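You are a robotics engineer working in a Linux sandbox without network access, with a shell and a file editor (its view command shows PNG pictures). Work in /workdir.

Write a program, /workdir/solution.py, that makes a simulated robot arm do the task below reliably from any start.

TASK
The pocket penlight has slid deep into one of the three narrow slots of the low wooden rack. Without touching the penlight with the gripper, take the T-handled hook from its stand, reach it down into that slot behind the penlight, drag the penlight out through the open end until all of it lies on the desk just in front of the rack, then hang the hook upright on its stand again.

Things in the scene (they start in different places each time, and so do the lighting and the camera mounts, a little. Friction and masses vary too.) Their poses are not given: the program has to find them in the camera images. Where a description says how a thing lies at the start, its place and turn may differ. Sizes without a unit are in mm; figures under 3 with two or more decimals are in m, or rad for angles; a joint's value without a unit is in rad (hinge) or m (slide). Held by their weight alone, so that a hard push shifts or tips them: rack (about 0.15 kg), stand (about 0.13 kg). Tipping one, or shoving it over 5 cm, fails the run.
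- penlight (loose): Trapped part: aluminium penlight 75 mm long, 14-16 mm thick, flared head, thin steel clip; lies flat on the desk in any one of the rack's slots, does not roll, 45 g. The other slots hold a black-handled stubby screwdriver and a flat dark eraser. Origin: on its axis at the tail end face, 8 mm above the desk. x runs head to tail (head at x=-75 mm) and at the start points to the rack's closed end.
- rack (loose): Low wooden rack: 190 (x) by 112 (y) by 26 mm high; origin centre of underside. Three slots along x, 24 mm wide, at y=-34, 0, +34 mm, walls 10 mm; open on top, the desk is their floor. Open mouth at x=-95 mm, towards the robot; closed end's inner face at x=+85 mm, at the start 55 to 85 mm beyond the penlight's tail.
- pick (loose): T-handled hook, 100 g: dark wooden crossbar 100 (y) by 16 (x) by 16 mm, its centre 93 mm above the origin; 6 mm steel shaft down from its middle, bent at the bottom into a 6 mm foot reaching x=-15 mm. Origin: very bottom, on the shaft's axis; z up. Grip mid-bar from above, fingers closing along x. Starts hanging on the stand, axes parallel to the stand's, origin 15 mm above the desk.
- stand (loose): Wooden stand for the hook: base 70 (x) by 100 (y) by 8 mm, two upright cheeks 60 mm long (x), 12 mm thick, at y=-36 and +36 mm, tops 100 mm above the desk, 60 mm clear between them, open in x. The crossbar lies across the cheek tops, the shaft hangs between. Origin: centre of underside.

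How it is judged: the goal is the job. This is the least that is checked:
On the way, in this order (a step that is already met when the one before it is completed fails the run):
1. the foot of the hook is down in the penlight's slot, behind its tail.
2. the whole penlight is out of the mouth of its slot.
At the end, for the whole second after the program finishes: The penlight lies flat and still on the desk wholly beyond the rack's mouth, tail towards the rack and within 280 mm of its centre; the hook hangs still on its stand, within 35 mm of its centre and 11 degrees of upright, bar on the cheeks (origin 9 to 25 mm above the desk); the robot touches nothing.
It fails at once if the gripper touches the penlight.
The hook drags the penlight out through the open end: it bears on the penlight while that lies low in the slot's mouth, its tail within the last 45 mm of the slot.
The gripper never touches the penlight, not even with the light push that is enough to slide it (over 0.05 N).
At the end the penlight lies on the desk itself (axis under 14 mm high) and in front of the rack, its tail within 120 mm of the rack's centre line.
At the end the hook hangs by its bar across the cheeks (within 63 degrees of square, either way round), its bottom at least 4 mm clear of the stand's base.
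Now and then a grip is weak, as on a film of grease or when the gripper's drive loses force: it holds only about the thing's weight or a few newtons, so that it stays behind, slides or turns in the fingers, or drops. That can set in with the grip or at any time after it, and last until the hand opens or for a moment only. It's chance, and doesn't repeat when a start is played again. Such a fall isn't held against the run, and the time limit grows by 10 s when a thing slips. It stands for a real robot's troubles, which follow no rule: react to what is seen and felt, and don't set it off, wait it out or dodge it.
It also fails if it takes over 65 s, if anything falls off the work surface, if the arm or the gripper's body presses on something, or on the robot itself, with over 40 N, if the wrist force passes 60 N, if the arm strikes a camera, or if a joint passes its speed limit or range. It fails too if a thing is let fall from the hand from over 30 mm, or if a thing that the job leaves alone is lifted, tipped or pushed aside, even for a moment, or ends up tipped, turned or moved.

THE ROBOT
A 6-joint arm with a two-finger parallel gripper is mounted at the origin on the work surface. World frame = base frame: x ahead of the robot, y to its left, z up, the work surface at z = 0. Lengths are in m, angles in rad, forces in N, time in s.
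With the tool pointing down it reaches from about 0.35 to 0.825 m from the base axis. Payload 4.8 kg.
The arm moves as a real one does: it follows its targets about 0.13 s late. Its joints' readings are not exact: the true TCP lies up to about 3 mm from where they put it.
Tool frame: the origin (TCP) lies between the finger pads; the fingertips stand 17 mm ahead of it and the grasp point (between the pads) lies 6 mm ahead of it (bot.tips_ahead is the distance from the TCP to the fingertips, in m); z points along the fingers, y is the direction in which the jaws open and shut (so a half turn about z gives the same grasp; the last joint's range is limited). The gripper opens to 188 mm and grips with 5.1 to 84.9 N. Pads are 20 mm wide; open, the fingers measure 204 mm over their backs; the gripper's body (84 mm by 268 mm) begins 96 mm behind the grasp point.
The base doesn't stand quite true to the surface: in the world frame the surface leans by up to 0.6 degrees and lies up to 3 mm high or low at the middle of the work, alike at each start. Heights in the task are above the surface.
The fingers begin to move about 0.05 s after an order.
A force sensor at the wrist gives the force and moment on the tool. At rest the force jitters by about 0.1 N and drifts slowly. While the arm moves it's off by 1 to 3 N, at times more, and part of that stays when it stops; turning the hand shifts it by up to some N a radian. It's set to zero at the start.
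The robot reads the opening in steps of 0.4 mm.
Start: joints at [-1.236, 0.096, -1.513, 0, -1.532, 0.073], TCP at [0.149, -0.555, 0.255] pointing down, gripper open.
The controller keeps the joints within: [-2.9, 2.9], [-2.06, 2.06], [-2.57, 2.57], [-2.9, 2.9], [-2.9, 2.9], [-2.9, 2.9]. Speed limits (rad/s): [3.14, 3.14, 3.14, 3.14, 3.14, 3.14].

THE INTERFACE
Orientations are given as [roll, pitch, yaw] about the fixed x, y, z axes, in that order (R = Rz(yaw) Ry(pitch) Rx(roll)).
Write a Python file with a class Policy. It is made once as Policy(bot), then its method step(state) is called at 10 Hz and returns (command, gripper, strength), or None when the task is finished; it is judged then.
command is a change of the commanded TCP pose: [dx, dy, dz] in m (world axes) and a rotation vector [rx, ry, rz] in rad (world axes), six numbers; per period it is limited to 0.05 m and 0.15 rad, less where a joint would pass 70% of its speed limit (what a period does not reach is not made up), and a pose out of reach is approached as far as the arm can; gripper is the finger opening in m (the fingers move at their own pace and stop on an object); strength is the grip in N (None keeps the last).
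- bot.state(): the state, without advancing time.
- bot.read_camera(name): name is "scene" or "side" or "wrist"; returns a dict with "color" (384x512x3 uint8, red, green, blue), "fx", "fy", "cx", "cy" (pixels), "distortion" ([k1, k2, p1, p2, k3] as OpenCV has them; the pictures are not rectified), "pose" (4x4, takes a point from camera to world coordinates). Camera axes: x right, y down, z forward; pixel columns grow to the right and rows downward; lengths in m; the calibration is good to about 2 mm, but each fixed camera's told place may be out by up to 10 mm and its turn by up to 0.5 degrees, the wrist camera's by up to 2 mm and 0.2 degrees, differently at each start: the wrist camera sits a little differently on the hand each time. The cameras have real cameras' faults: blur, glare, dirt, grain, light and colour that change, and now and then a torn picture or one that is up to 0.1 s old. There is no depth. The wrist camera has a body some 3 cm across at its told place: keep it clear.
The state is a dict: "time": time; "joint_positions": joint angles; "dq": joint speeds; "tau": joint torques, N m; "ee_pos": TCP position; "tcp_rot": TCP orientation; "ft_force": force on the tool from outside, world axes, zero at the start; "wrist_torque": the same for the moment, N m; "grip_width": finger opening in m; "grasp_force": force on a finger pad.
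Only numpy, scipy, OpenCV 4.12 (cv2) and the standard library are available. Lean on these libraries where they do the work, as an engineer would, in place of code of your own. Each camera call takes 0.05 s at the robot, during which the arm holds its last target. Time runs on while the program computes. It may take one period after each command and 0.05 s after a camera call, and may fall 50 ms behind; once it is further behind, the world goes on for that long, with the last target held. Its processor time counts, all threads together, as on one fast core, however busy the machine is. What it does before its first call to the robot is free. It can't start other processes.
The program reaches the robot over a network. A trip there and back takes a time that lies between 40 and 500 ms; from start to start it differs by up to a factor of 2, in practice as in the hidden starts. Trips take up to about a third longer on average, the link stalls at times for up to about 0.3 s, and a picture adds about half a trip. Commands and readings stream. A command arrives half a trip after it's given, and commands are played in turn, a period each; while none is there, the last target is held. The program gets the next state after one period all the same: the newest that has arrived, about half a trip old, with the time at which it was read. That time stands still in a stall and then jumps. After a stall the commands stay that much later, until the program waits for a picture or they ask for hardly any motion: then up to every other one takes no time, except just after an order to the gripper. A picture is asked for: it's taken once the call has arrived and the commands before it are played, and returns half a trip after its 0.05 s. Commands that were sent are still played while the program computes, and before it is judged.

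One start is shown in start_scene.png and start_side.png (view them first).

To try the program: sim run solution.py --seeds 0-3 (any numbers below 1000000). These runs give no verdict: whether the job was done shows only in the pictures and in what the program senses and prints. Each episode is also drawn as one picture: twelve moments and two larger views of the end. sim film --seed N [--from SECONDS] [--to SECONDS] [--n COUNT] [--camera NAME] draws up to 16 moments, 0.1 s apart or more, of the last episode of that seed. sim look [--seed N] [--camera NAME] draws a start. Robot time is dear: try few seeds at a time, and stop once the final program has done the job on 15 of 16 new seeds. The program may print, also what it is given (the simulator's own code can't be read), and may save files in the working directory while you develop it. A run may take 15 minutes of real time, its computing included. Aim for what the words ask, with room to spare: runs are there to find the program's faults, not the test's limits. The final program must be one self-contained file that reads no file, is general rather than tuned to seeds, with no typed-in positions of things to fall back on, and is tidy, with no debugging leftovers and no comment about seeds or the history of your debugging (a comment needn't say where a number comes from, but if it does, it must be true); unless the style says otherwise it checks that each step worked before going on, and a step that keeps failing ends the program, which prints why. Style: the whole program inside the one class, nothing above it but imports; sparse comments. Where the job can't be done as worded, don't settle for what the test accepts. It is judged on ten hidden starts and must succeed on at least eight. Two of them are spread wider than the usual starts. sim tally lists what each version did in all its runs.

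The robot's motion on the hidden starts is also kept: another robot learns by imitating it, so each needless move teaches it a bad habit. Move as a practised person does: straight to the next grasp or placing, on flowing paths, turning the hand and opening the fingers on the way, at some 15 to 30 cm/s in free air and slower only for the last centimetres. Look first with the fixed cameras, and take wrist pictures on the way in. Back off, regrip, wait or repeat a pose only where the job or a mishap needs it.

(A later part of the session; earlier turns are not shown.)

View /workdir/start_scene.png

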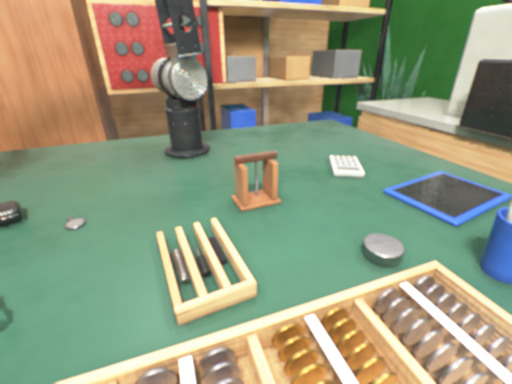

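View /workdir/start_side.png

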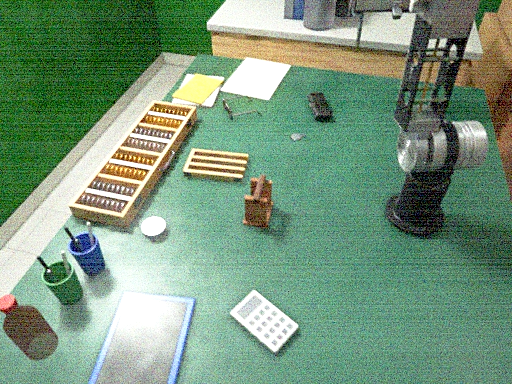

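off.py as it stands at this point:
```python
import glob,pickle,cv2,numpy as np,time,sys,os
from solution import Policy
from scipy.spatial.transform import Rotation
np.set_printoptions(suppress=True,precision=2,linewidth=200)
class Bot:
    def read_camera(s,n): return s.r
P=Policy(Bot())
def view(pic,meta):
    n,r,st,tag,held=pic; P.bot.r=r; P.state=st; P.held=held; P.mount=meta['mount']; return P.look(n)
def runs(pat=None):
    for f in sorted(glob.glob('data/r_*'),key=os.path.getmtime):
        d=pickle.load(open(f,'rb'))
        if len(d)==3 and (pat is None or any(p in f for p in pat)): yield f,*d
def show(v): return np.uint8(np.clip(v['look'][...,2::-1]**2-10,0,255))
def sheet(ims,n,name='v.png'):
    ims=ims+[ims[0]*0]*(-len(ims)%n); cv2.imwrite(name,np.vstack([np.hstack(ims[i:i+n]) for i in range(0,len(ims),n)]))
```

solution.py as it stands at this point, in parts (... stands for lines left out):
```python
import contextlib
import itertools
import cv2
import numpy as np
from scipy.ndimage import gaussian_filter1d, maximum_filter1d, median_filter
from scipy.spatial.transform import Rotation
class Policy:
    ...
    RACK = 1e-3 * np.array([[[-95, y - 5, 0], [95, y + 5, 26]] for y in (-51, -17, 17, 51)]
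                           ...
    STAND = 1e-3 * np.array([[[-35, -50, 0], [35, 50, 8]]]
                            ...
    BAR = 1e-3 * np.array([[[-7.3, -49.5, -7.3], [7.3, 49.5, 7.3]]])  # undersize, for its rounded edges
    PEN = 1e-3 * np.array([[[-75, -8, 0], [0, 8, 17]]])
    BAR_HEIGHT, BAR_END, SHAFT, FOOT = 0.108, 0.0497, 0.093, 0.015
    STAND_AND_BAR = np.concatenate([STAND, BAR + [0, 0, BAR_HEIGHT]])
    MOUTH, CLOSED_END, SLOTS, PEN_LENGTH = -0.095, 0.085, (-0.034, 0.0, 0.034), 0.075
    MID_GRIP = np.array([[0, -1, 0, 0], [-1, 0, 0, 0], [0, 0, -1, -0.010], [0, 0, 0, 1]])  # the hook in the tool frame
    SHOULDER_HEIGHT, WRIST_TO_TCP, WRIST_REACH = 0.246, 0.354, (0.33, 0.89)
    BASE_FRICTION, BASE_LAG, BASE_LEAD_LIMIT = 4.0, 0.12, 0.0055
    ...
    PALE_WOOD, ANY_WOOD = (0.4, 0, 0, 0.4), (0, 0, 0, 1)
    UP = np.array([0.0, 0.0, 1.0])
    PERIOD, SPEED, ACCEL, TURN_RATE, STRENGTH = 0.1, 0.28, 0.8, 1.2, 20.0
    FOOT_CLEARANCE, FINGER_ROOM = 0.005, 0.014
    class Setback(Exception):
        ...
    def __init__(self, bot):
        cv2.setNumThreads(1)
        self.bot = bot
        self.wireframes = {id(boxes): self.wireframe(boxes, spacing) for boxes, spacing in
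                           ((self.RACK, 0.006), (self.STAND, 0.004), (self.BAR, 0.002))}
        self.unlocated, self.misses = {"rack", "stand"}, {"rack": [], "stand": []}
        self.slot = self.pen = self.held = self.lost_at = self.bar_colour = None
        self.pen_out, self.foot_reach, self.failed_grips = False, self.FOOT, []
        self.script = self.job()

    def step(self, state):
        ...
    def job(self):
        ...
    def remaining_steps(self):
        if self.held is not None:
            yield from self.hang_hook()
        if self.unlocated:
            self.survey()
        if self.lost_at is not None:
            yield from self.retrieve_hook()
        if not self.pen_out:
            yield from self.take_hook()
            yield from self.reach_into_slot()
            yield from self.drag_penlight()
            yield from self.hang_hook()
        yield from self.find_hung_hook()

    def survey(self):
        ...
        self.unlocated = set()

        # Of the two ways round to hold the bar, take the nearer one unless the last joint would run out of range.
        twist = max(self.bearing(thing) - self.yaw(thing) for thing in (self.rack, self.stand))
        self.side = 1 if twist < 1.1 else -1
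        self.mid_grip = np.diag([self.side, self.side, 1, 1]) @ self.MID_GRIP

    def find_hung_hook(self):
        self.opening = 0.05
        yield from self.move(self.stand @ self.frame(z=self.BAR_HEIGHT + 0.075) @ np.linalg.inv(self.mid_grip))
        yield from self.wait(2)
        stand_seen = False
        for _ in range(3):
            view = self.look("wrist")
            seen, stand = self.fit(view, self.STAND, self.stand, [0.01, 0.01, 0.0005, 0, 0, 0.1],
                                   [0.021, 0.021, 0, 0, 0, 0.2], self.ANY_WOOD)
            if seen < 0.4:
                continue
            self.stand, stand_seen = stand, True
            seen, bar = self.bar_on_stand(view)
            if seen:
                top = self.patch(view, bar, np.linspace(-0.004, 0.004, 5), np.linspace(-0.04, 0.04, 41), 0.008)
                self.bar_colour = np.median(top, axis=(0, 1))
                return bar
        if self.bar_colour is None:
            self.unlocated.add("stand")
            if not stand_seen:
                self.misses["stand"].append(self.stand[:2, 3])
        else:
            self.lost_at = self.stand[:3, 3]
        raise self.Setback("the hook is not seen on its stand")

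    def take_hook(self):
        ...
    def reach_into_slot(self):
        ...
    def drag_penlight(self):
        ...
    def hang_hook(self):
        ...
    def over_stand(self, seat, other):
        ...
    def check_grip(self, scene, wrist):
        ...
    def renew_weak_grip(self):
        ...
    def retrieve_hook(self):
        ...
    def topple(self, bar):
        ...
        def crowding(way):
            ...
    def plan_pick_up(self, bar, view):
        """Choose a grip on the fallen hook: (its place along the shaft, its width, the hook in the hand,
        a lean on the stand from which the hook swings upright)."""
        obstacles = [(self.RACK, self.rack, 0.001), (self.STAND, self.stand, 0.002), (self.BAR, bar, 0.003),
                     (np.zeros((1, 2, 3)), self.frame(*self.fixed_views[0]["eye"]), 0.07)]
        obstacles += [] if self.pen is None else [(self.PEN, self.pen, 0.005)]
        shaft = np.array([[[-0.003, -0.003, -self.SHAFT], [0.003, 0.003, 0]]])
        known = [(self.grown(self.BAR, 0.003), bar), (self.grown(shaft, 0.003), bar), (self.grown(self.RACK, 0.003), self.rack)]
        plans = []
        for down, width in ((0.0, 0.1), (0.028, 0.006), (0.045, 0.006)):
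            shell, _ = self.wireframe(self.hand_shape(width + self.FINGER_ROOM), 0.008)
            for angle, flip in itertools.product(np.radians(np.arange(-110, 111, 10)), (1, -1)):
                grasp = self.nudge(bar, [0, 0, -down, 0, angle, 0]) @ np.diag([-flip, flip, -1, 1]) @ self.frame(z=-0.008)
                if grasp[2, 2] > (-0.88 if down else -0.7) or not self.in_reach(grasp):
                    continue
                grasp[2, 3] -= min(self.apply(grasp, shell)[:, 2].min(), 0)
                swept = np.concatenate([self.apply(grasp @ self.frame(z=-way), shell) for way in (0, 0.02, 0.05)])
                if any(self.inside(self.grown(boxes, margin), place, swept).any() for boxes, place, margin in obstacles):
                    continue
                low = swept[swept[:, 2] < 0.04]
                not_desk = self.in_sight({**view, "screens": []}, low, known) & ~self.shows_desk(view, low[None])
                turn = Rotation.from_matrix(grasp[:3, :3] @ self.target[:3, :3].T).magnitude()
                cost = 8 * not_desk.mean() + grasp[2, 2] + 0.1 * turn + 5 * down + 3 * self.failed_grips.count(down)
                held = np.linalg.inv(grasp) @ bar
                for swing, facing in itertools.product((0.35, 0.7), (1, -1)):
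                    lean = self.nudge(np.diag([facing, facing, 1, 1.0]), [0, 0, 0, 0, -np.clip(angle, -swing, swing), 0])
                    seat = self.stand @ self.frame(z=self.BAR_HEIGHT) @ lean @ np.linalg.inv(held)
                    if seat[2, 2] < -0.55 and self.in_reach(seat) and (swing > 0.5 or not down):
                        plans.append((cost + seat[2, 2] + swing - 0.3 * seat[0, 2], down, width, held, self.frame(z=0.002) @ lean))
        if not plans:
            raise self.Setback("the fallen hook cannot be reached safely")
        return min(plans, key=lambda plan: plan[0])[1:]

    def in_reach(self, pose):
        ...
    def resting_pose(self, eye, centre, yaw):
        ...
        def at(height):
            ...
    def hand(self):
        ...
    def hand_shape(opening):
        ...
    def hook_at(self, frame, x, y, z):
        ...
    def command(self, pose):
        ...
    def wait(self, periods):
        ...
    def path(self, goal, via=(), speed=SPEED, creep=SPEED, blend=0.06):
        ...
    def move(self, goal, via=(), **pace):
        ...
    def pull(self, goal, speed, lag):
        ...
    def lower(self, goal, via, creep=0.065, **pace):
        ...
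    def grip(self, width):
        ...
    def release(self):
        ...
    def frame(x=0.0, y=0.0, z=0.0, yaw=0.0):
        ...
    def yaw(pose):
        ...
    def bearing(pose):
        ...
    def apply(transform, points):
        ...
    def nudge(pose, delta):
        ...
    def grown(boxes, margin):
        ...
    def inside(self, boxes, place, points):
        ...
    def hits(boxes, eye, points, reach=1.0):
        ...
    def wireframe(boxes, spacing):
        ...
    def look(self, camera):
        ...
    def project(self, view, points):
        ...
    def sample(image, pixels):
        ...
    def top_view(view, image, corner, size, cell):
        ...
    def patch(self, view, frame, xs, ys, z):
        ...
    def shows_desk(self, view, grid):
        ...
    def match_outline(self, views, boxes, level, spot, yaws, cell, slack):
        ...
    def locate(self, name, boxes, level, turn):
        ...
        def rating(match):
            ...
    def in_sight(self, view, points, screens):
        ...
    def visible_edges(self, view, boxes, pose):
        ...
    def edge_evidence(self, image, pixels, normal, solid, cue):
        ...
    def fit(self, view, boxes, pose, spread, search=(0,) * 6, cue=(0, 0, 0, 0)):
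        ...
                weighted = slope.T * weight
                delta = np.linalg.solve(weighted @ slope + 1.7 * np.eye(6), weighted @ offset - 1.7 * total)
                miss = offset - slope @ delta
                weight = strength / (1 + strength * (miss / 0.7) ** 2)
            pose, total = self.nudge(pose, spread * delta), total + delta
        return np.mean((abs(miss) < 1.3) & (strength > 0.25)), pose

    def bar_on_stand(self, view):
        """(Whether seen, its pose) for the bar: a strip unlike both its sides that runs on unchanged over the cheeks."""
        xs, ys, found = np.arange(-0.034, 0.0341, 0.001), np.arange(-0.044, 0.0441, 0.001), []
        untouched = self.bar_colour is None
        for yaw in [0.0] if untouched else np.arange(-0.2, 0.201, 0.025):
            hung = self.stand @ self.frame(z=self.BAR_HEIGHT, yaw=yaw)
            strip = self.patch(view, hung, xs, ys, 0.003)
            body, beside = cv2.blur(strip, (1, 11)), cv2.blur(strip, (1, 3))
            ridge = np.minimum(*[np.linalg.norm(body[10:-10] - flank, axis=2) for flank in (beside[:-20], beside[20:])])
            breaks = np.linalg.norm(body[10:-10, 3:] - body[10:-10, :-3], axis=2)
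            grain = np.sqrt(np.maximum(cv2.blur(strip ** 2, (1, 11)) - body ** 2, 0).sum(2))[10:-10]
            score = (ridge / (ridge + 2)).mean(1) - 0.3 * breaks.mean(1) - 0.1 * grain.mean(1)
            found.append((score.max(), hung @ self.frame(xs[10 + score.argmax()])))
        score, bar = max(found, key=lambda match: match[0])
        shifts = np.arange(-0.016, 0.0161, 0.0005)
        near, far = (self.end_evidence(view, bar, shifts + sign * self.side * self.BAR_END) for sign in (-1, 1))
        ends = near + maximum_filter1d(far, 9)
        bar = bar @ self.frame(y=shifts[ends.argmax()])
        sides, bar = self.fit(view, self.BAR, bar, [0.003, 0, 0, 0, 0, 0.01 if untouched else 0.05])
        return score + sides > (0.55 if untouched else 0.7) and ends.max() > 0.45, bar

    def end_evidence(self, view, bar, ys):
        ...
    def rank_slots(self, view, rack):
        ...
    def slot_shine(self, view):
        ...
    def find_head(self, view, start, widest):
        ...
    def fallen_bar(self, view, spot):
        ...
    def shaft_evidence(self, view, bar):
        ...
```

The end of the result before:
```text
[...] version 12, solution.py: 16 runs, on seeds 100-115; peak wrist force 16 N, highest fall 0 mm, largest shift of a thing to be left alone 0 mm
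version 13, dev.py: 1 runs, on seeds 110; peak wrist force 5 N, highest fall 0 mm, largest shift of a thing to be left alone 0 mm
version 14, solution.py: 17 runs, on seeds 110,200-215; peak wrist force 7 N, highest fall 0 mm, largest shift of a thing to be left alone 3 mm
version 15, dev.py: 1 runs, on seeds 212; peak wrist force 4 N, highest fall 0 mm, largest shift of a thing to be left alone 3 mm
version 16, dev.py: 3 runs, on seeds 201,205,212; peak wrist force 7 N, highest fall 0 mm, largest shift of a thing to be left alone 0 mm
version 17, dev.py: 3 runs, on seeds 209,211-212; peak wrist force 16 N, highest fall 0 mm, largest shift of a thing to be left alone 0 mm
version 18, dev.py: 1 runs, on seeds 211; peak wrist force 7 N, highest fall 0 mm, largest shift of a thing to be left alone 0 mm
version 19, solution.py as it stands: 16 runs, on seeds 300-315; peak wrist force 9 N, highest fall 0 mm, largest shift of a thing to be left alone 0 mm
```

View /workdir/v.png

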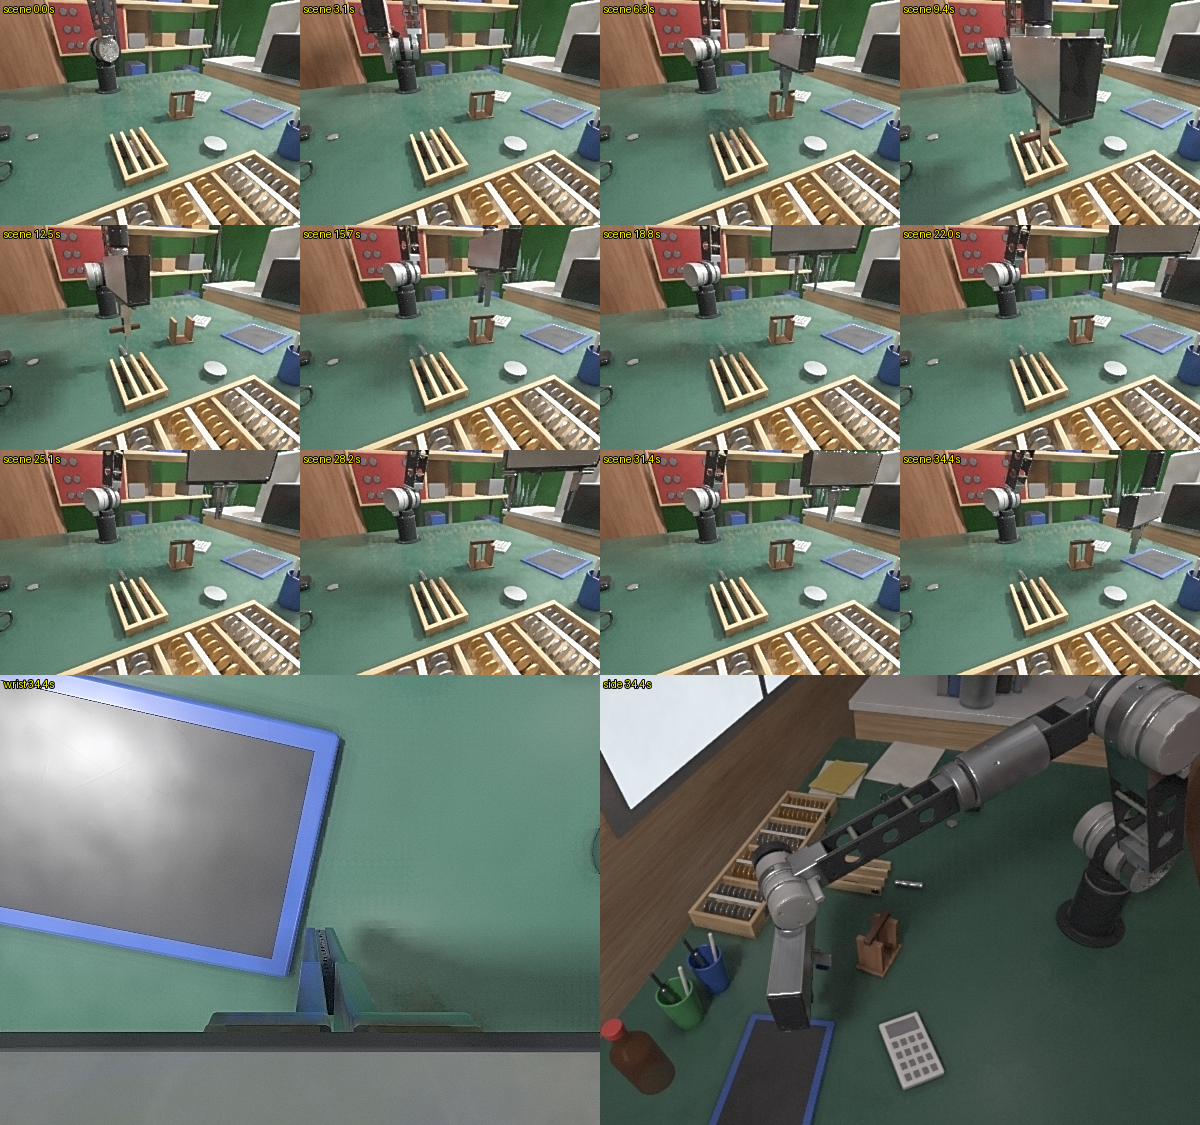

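```bash
cd /workdir && cat solution.py wrap.py > dev.py; cat >> dev.py <<'E'
_P3=Policy
class Policy(_P3):
    def topple(s,bar):
        s.note('phantom',bar[:3,3]); s.script=iter([]); yield s.command(s.target)
E
sim run dev.py --seeds 314 | grep -v drawn
cat > t42.py <<'E'
from off import *
from scipy.ndimage import maximum_filter1d
import inspect,textwrap,types,solution
src=textwrap.dedent(inspect.getsource(Policy.bar_on_stand)).replace("return score + sides","self.dbg=(score,sides,ends.max(),near.max(),far.max()); return score + sides")
ns=vars(solution).copy(); exec(src,ns); P.bar_on_stand=types.MethodType(ns['bar_on_stand'],P)
ims=[]
for f,log,pics,meta in runs(sys.argv[1:] or None):
    w=[p for p in pics if p[3]=='find_hung_hook']
    tw=max(np.arctan2(t[1,3],t[0,3])-P.yaw(t) for t in(meta['rack'],meta['stand']))
    for k,p in enumerate(w):
        v=view(p,meta); P.side=1 if (np.linalg.inv(v['hand'])@meta['stand'])[1,0]<0 else -1; P.bar_colour=None if k==0 else meta['bar_colour']
        s,P.stand=P.fit(v,P.STAND,meta['stand'],[0.01, 0.01, 0.0005, 0, 0, 0.1],[0.021, 0.021, 0, 0, 0, 0.2],P.ANY_WOOD)
        ok,bar=P.bar_on_stand(v); print(f[-10:-4],k,'%.1f'%p[2]['time'],'stand %.2f'%s,ok,np.array(P.dbg),(np.linalg.inv(P.stand)@bar)[:2,3]*1000)
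        if len(sys.argv)>1: ims.append(cv2.resize(show(v)[60:330,120:420],None,fx=2,fy=2))
if ims: sheet(ims[:6],3)
E
python3 t42.py $(ls -t data | head -1 | sed 's/r_//;s/.pkl//')
```

View /workdir/v.png

```text
seed 314: ran (21.59 s, 2.05 s of it while the program computed)
  peaks (forces smoothed over 0.04 s; joint_speed as a share of its limit): {'wrist_N': 3.99, 'joint_speed': 0.34}
  printed:
    data/r_461954276.pkl
    4.4 s: the hook is not seen on its stand
    16.8 s: the hook is not seen on its stand
      18.9 phantom [0.55 0.44 0.02]
1 run
954276 0 4.6 stand 0.60 False [0.18 0.33 0.6  0.6  0.  ] [10.34  2.  ]
954276 1 4.8 stand 0.56 False [0.18 0.27 0.52 0.52 0.  ] [9.84 1.99]
954276 2 5.0 stand 0.60 False [0.19 0.27 0.54 0.54 0.  ] [10.23  2.03]
954276 3 6.0 stand 0.69 False [0.24 0.37 0.6  0.6  0.  ] [10.26  2.26]
954276 4 17.0 stand 0.61 False [0.19 0.27 0.51 0.51 0.  ] [-1.34  2.88]
954276 5 17.3 stand 0.61 False [0.17 0.26 0.56 0.56 0.  ] [-1.31  2.91]
954276 6 17.5 stand 0.55 False [0.15 0.21 0.53 0.53 0.  ] [-1.45  3.37]
```

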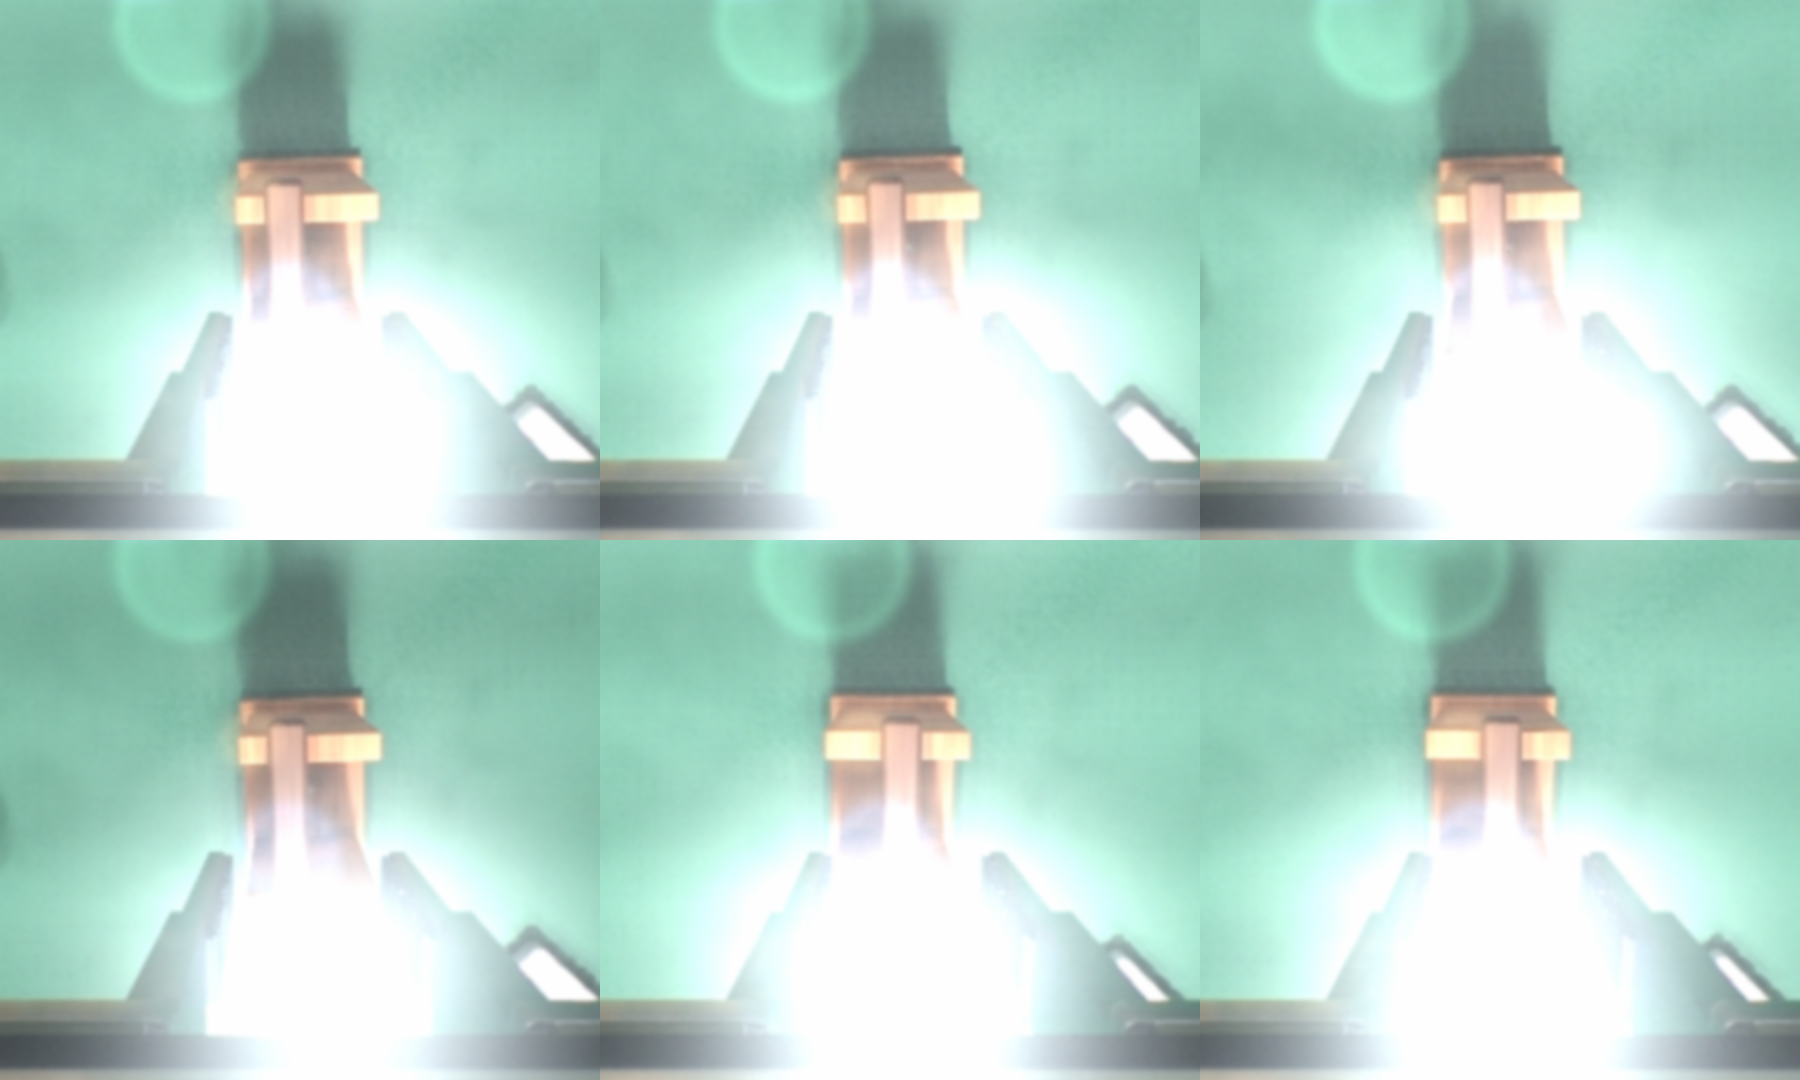

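```bash
cd /workdir && cp solution.py v19.py && python3 - <<'E'
s=open('solution.py').read()
old=s[s.index('        stand_seen = False\n'):s.index('        if self.bar_colour is None:\n            self.unlocated.add')]
new='''        stand_seen = False
        for attempt in range(3):
            view = self.look("wrist")
            seen, stand = self.fit(view, self.STAND, self.stand, [0.01, 0.01, 0.0005, 0, 0, 0.1],
                                   [0.021, 0.021, 0, 0, 0, 0.2], self.ANY_WOOD)
            if seen > 0.4:
                self.stand, stand_seen = stand, True
                seen, bar = self.bar_on_stand(view)
                if seen:
                    top = self.patch(view, bar, np.linspace(-0.004, 0.004, 5), np.linspace(-0.04, 0.04, 41), 0.008)
                    self.bar_colour = np.median(top[top[..., 2] <= np.median(top[..., 2])], axis=0)
                    return bar
            if attempt < 2 and self.glare_free(view) < 0.75:
                yield from self.move(self.frame(*(0.06 * self.side * self.stand[:3, 1])) @ self.target)
                yield from self.wait(2)
'''
s=s.replace(old,new)
s=s.replace('''        return score + sides > (0.55 if untouched else 0.7) and ends.max() > 0.45, bar
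''','''        needed = (0.55 if untouched else 0.7) * max(self.glare_free(view), 0.5)
        return score + sides > needed and ends.max() > 0.45, bar

    def glare_free(self, view):
        """The share of the stand's top that is not washed out."""
        top = self.patch(view, self.stand, np.linspace(-0.03, 0.03, 13), np.linspace(-0.05, 0.05, 21), self.BAR_HEIGHT)
        return np.mean(top[..., :3].min(2) < 15.7)
''')
s=s.replace('''        known = [(self.grown(self.BAR, 0.003), bar), (self.grown(shaft, 0.003), bar), (self.grown(self.RACK, 0.003), self.rack)]
''','''        known = [(self.grown(boxes, 0.003), at) for boxes, at in ((self.BAR, bar), (shaft, bar), (self.RACK, self.rack))]
''')
s=s.replace('''                        plans.append((cost + seat[2, 2] + swing - 0.3 * seat[0, 2], down, width, held, self.frame(z=0.002) @ lean))
''','''                        seat_cost = seat[2, 2] + swing - 0.3 * seat[0, 2]
                        plans.append((cost + seat_cost, down, width, held, self.frame(z=0.002) @ lean))
''')
open('solution.py','w').write(s)
E
sed -i 's/self.dbg=(score,sides,ends.max(),near.max(),far.max())/self.dbg=(score+sides,needed,ends.max(),self.glare_free(view))/' t42.py; python3 t42.py > o42.txt; wc -l o42.txt; grep -c True o42.txt; grep False o42.txt; grep 954276 o42.txt; awk -F'[][]' '{split($2,a," "); if (a[4]<0.97) print}' o42.txt | grep -v 954276
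```

```text
1 o42.txt
1
Traceback (most recent call last):
  File "/workdir/t42.py", line 11, in <module>
    v=view(p,meta); P.side=1 if (np.linalg.inv(v['hand'])@meta['stand'])[1,0]<0 else -1; P.bar_colour=None if k==0 else meta['bar_colour']
                                                                                                                        ~~~~^^^^^^^^^^^^^^
KeyError: 'bar_colour'
```

```bash
cd /workdir && sed -i "s/meta\['bar_colour'\]/np.ones(4)/" t42.py; python3 t42.py > o42.txt; wc -l o42.txt; grep -c True o42.txt; echo FALSE; grep False o42.txt; echo 314; grep 954276 o42.txt; echo glare; awk -F'[][]' '{split($2,a," "); if (a[4]<0.97) print}' o42.txt | grep -v 954276
```

```text
129 o42.txt
119
FALSE
927215 1 14.8 stand 0.85 False [0.3  0.7  1.12 1.  ] [-20.05 -10.58]
102029 1 18.1 stand 0.86 False [0.53 0.7  0.87 1.  ] [20.34 -9.5 ]
102029 2 18.4 stand 0.85 False [0.45 0.7  0.9  1.  ] [20.45 -9.5 ]
102029 3 18.6 stand 0.84 False [0.44 0.7  0.86 1.  ] [20.59 -9.49]
102029 4 21.0 stand 0.83 False [0.52 0.7  0.87 1.  ] [20.37 -9.5 ]
102029 5 21.2 stand 0.84 False [0.48 0.7  0.94 1.  ] [20.8  -9.49]
102029 6 21.5 stand 0.85 False [0.46 0.7  0.9  1.  ] [20.59 -9.49]
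102029 7 23.9 stand 0.83 False [0.42 0.7  0.86 1.  ] [21.66 -9.48]
102029 8 24.1 stand 0.85 False [0.51 0.7  0.92 1.  ] [20.59 -9.49]
102029 9 24.3 stand 0.85 False [0.44 0.7  0.89 1.  ] [20.48 -9.99]
314
954276 0 4.6 stand 0.60 True [0.51 0.28 0.6  0.48] [10.34  2.  ]
954276 1 4.8 stand 0.56 True [0.45 0.35 0.52 0.43] [9.84 1.99]
954276 2 5.0 stand 0.60 True [0.46 0.35 0.54 0.45] [10.23  2.03]
954276 3 6.0 stand 0.69 True [0.61 0.4  0.6  0.57] [10.26  2.26]
954276 4 17.0 stand 0.61 True [0.46 0.35 0.51 0.47] [-1.34  2.88]
954276 5 17.3 stand 0.61 True [0.43 0.35 0.56 0.46] [-1.31  2.91]
954276 6 17.5 stand 0.55 True [0.36 0.35 0.53 0.42] [-1.45  3.37]
glare
260442 0 4.5 stand 0.68 True [1.15 0.46 1.2  0.84] [0.48 4.5 ]
260442 1 15.3 stand 0.71 True [1.11 0.55 0.95 0.78] [-1.54 12.46]
261593 0 4.8 stand 0.80 True [0.8  0.52 0.99 0.94] [-4.44  4.  ]
261593 1 5.0 stand 0.79 True [0.81 0.65 1.   0.93] [-4.42  4.  ]
261593 2 5.4 stand 0.81 True [0.85 0.65 1.02 0.93] [-4.43  3.89]
261593 3 5.5 stand 0.77 True [0.81 0.65 1.   0.93] [-4.4  4. ]
261593 4 15.3 stand 0.76 True [0.95 0.63 0.95 0.9 ] [-1.97  0.  ]
261593 5 15.5 stand 0.77 True [0.95 0.64 1.   0.92] [-2.05  0.45]
261593 6 15.9 stand 0.79 True [0.97 0.63 0.96 0.9 ] [-2.27 -0.  ]
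598888 0 4.8 stand 0.76 True [0.81 0.52 1.   0.94] [-4.29  3.5 ]
598888 1 15.2 stand 0.77 True [1.   0.64 0.9  0.91] [-1.47  2.  ]
598572 0 4.5 stand 0.70 True [1.15 0.46 1.2  0.84] [0.43 4.5 ]
598572 1 15.9 stand 0.69 True [1.1  0.55 1.02 0.79] [-2.87  3.15]
044966 0 4.3 stand 0.68 True [1.11 0.52 1.26 0.95] [-2.78  5.  ]
044966 1 15.8 stand 0.73 True [1.22 0.65 1.21 0.93] [0.19 2.5 ]
262993 1 7.2 stand 0.62 True [1.01 0.65 0.98 0.93] [-14.45  -1.78]
262993 2 17.5 stand 0.80 True [0.94 0.66 0.88 0.94] [-1.6   3.93]
792564 0 4.7 stand 0.74 True [1.23 0.5  1.2  0.9 ] [10.55  5.5 ]
669705 0 4.8 stand 0.75 True [1.11 0.53 1.24 0.96] [ 5.07 -4.5 ]
101724 0 4.7 stand 0.78 True [1.21 0.41 1.07 0.75] [6.19 3.  ]
101724 1 22.1 stand 0.77 True [1.28 0.55 1.3  0.79] [-7.69  3.12]
101724 2 34.3 stand 0.75 True [1.13 0.54 1.33 0.77] [0.67 3.  ]
339818 0 4.4 stand 0.79 True [1.08 0.52 1.15 0.94] [-11.26  -0.5 ]
```

```bash
cd /workdir && cat solution.py wrap.py > dev.py; cat >> dev.py <<'E'
_P3=Policy
class Policy(_P3):
    def bar_on_stand(s,v):
        ok,bar=super().bar_on_stand(v); g=s.glare_free(v); s.note('bar',ok,g,(np.linalg.inv(s.stand)@bar)[:2,3]*1000); return ok and g>=.75,bar
E
sim run dev.py --seeds 314 | grep -v drawn; sim run solution.py --seeds 314 | grep -v drawn
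```

```text
seed 314: ran (19.44 s, 0.96 s of it while the program computed)
  peaks (forces smoothed over 0.04 s; joint_speed as a share of its limit): {'wrist_N': 3.94, 'joint_speed': 0.32}
  printed:
    data/r_564534902.pkl
      4.5 bar True 0.42 [10.38  2.5 ]
      5.6 bar True 0.98 [10.44  0.5 ]
      16.7 bar True 0.45 [-1.34  3.91]
      17.8 bar True 0.98 [-0.6  2. ]
    Done: the penlight is out and the hook hangs on its stand.
1 run
seed 314: ran (16.93 s, 0.55 s of it while the program computed)
  peaks (forces smoothed over 0.04 s; joint_speed as a share of its limit): {'wrist_N': 3.91, 'joint_speed': 0.32}
  printed:
    Done: the penlight is out and the hook hangs on its stand.
1 run
```

```bash
cd /workdir && python3 -m pyflakes solution.py; for r in 400-403 404-407 408-411 412-415; do sim run solution.py --seeds $r; done > final.txt; grep -v -e drawn -e printed: -e '^4 run' final.txt | sed 's/  peaks.*limit): /   /; s/, [0-9.]* s of it while the program computed//'
python3 - <<'E'
import cv2,glob,numpy as np
A=[];B=[]
for s in range(400,416):
    im=cv2.imread(sorted(glob.glob('/workdir/pics/film_*_%d.png'%s))[-1])
    a=cv2.resize(im[500:675,900:1150],None,fx=2,fy=2,interpolation=cv2.INTER_CUBIC); cv2.putText(a,str(s),(430,30),0,.8,(0,0,255),2); A.append(a)
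    b=im[795:1020,180:460].copy(); cv2.putText(b,str(s),(5,25),0,.8,(0,0,255),2); B.append(b)
cv2.imwrite('/workdir/v.png',np.vstack([np.hstack(A[i:i+4]) for i in range(0,16,4)]))
cv2.imwrite('/workdir/v2.png',np.vstack([np.hstack(B[i:i+4]) for i in range(0,16,4)]))
E
sim tally | tail -2
```

View /workdir/v.png

View /workdir/v2.png

```text
seed 400: ran (16.15 s)
   {'wrist_N': 4.17, 'joint_speed': 0.35}
    Done: the penlight is out and the hook hangs on its stand.
seed 401: ran (16.92 s)
   {'wrist_N': 3.95, 'joint_speed': 0.21}
    Done: the penlight is out and the hook hangs on its stand.
seed 402: ran (16.12 s)
   {'wrist_N': 3.55, 'joint_speed': 0.24}
    Done: the penlight is out and the hook hangs on its stand.
seed 403: ran (17.09 s)
   {'wrist_N': 4.63, 'joint_speed': 0.22}
    Done: the penlight is out and the hook hangs on its stand.
seed 404: ran (17.35 s)
   {'wrist_N': 4.04, 'joint_speed': 0.22}
    Done: the penlight is out and the hook hangs on its stand.
seed 405: ran (16.87 s)
   {'wrist_N': 3.96, 'joint_speed': 0.35}
    Done: the penlight is out and the hook hangs on its stand.
seed 406: ran (17.59 s)
   {'wrist_N': 3.79, 'joint_speed': 0.24}
    Done: the penlight is out and the hook hangs on its stand.
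seed 407: ran (17.14 s)
   {'wrist_N': 6.45, 'joint_speed': 0.29}
    Done: the penlight is out and the hook hangs on its stand.
seed 408: ran (18.16 s)
   {'wrist_N': 4.01, 'joint_speed': 0.28}
    Done: the penlight is out and the hook hangs on its stand.
seed 409: ran (16.69 s)
   {'wrist_N': 3.87, 'joint_speed': 0.31}
    Done: the penlight is out and the hook hangs on its stand.
seed 410: ran (17.55 s)
   {'wrist_N': 3.67, 'joint_speed': 0.29}
    Done: the penlight is out and the hook hangs on its stand.
seed 411: ran (17.33 s)
   {'wrist_N': 3.94, 'joint_speed': 0.32}
    Done: the penlight is out and the hook hangs on its stand.
seed 412: ran (18.17 s)
   {'wrist_N': 4.87, 'joint_speed': 0.3}
    Done: the penlight is out and the hook hangs on its stand.
seed 413: ran (15.35 s)
   {'wrist_N': 3.98, 'joint_speed': 0.25}
    Done: the penlight is out and the hook hangs on its stand.
seed 414: ran (17.07 s)
   {'wrist_N': 6.28, 'joint_speed': 0.22}
    Done: the penlight is out and the hook hangs on its stand.
seed 415: ran (16.07 s)
   {'wrist_N': 5.81, 'joint_speed': 0.25}
    Done: the penlight is out and the hook hangs on its stand.
version 21, dev.py: 1 runs, on seeds 314; peak wrist force 4 N, highest fall 0 mm, largest shift of a thing to be left alone 0 mm
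version 22, solution.py as it stands: 17 runs, on seeds 314,400-415; peak wrist force 6 N, highest fall 0 mm, largest shift of a thing to be left alone 0 mm
```

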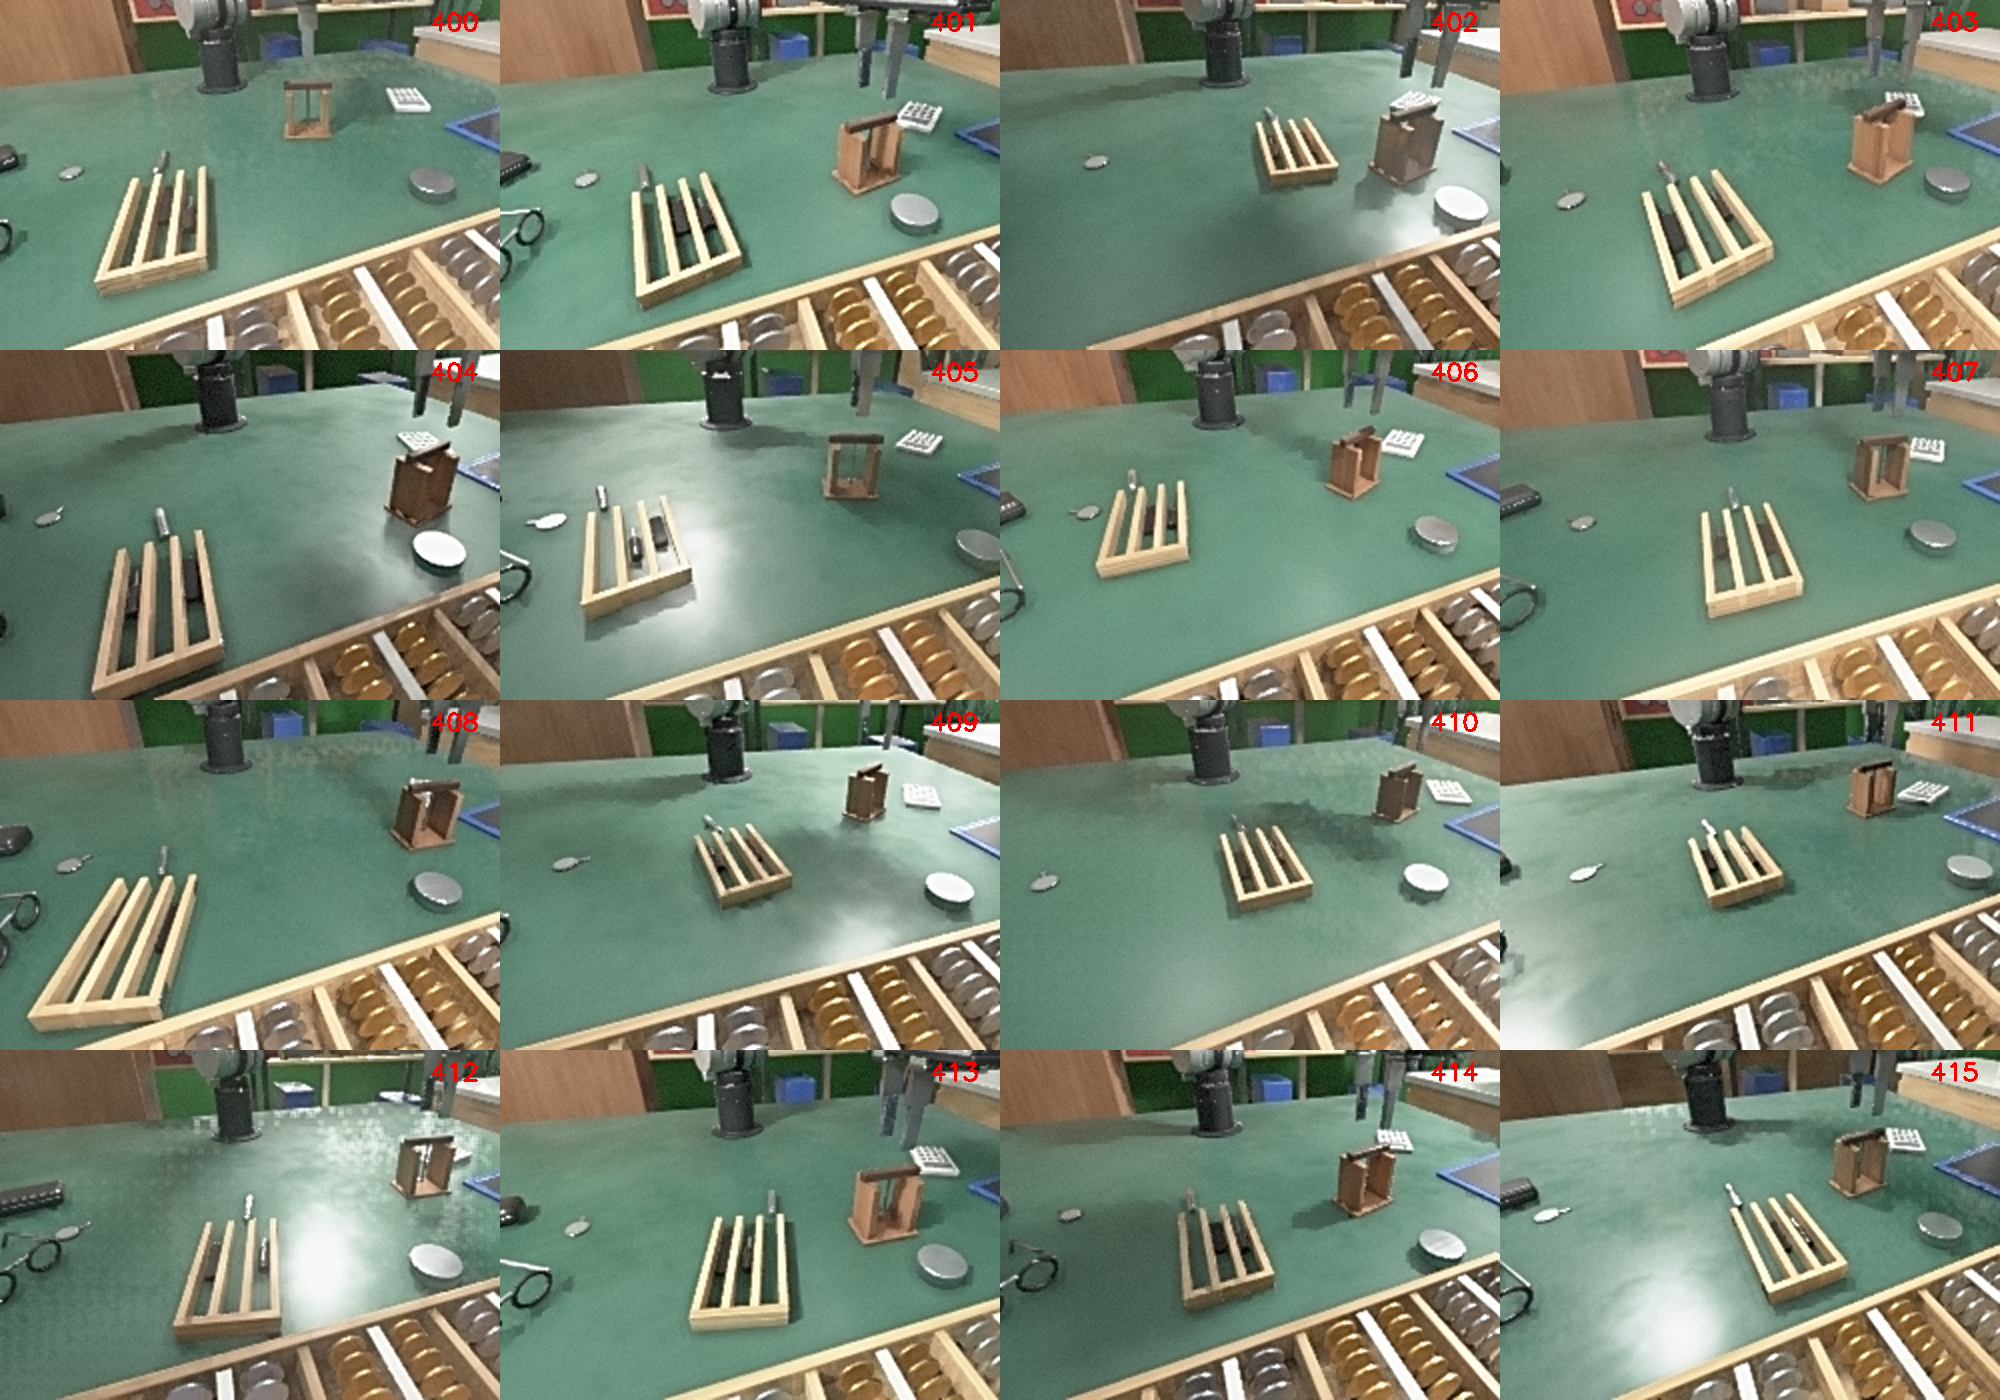

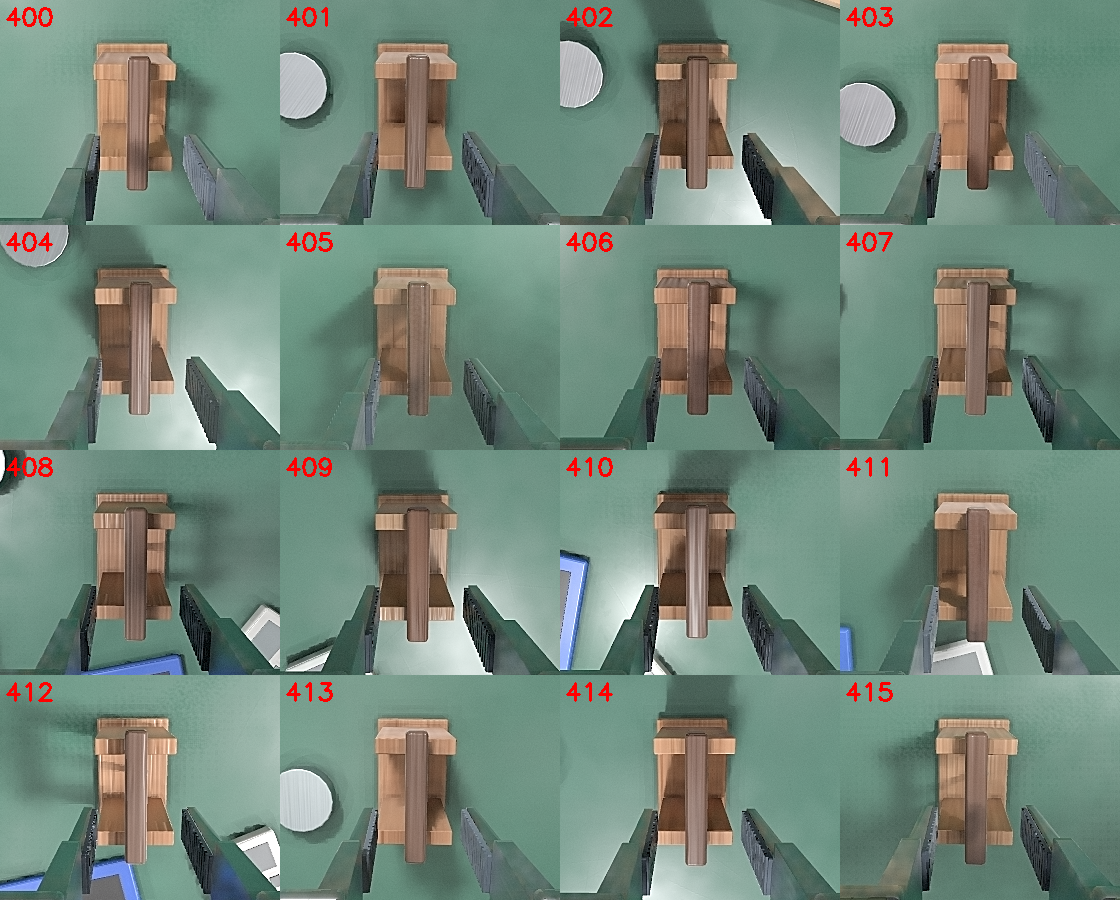

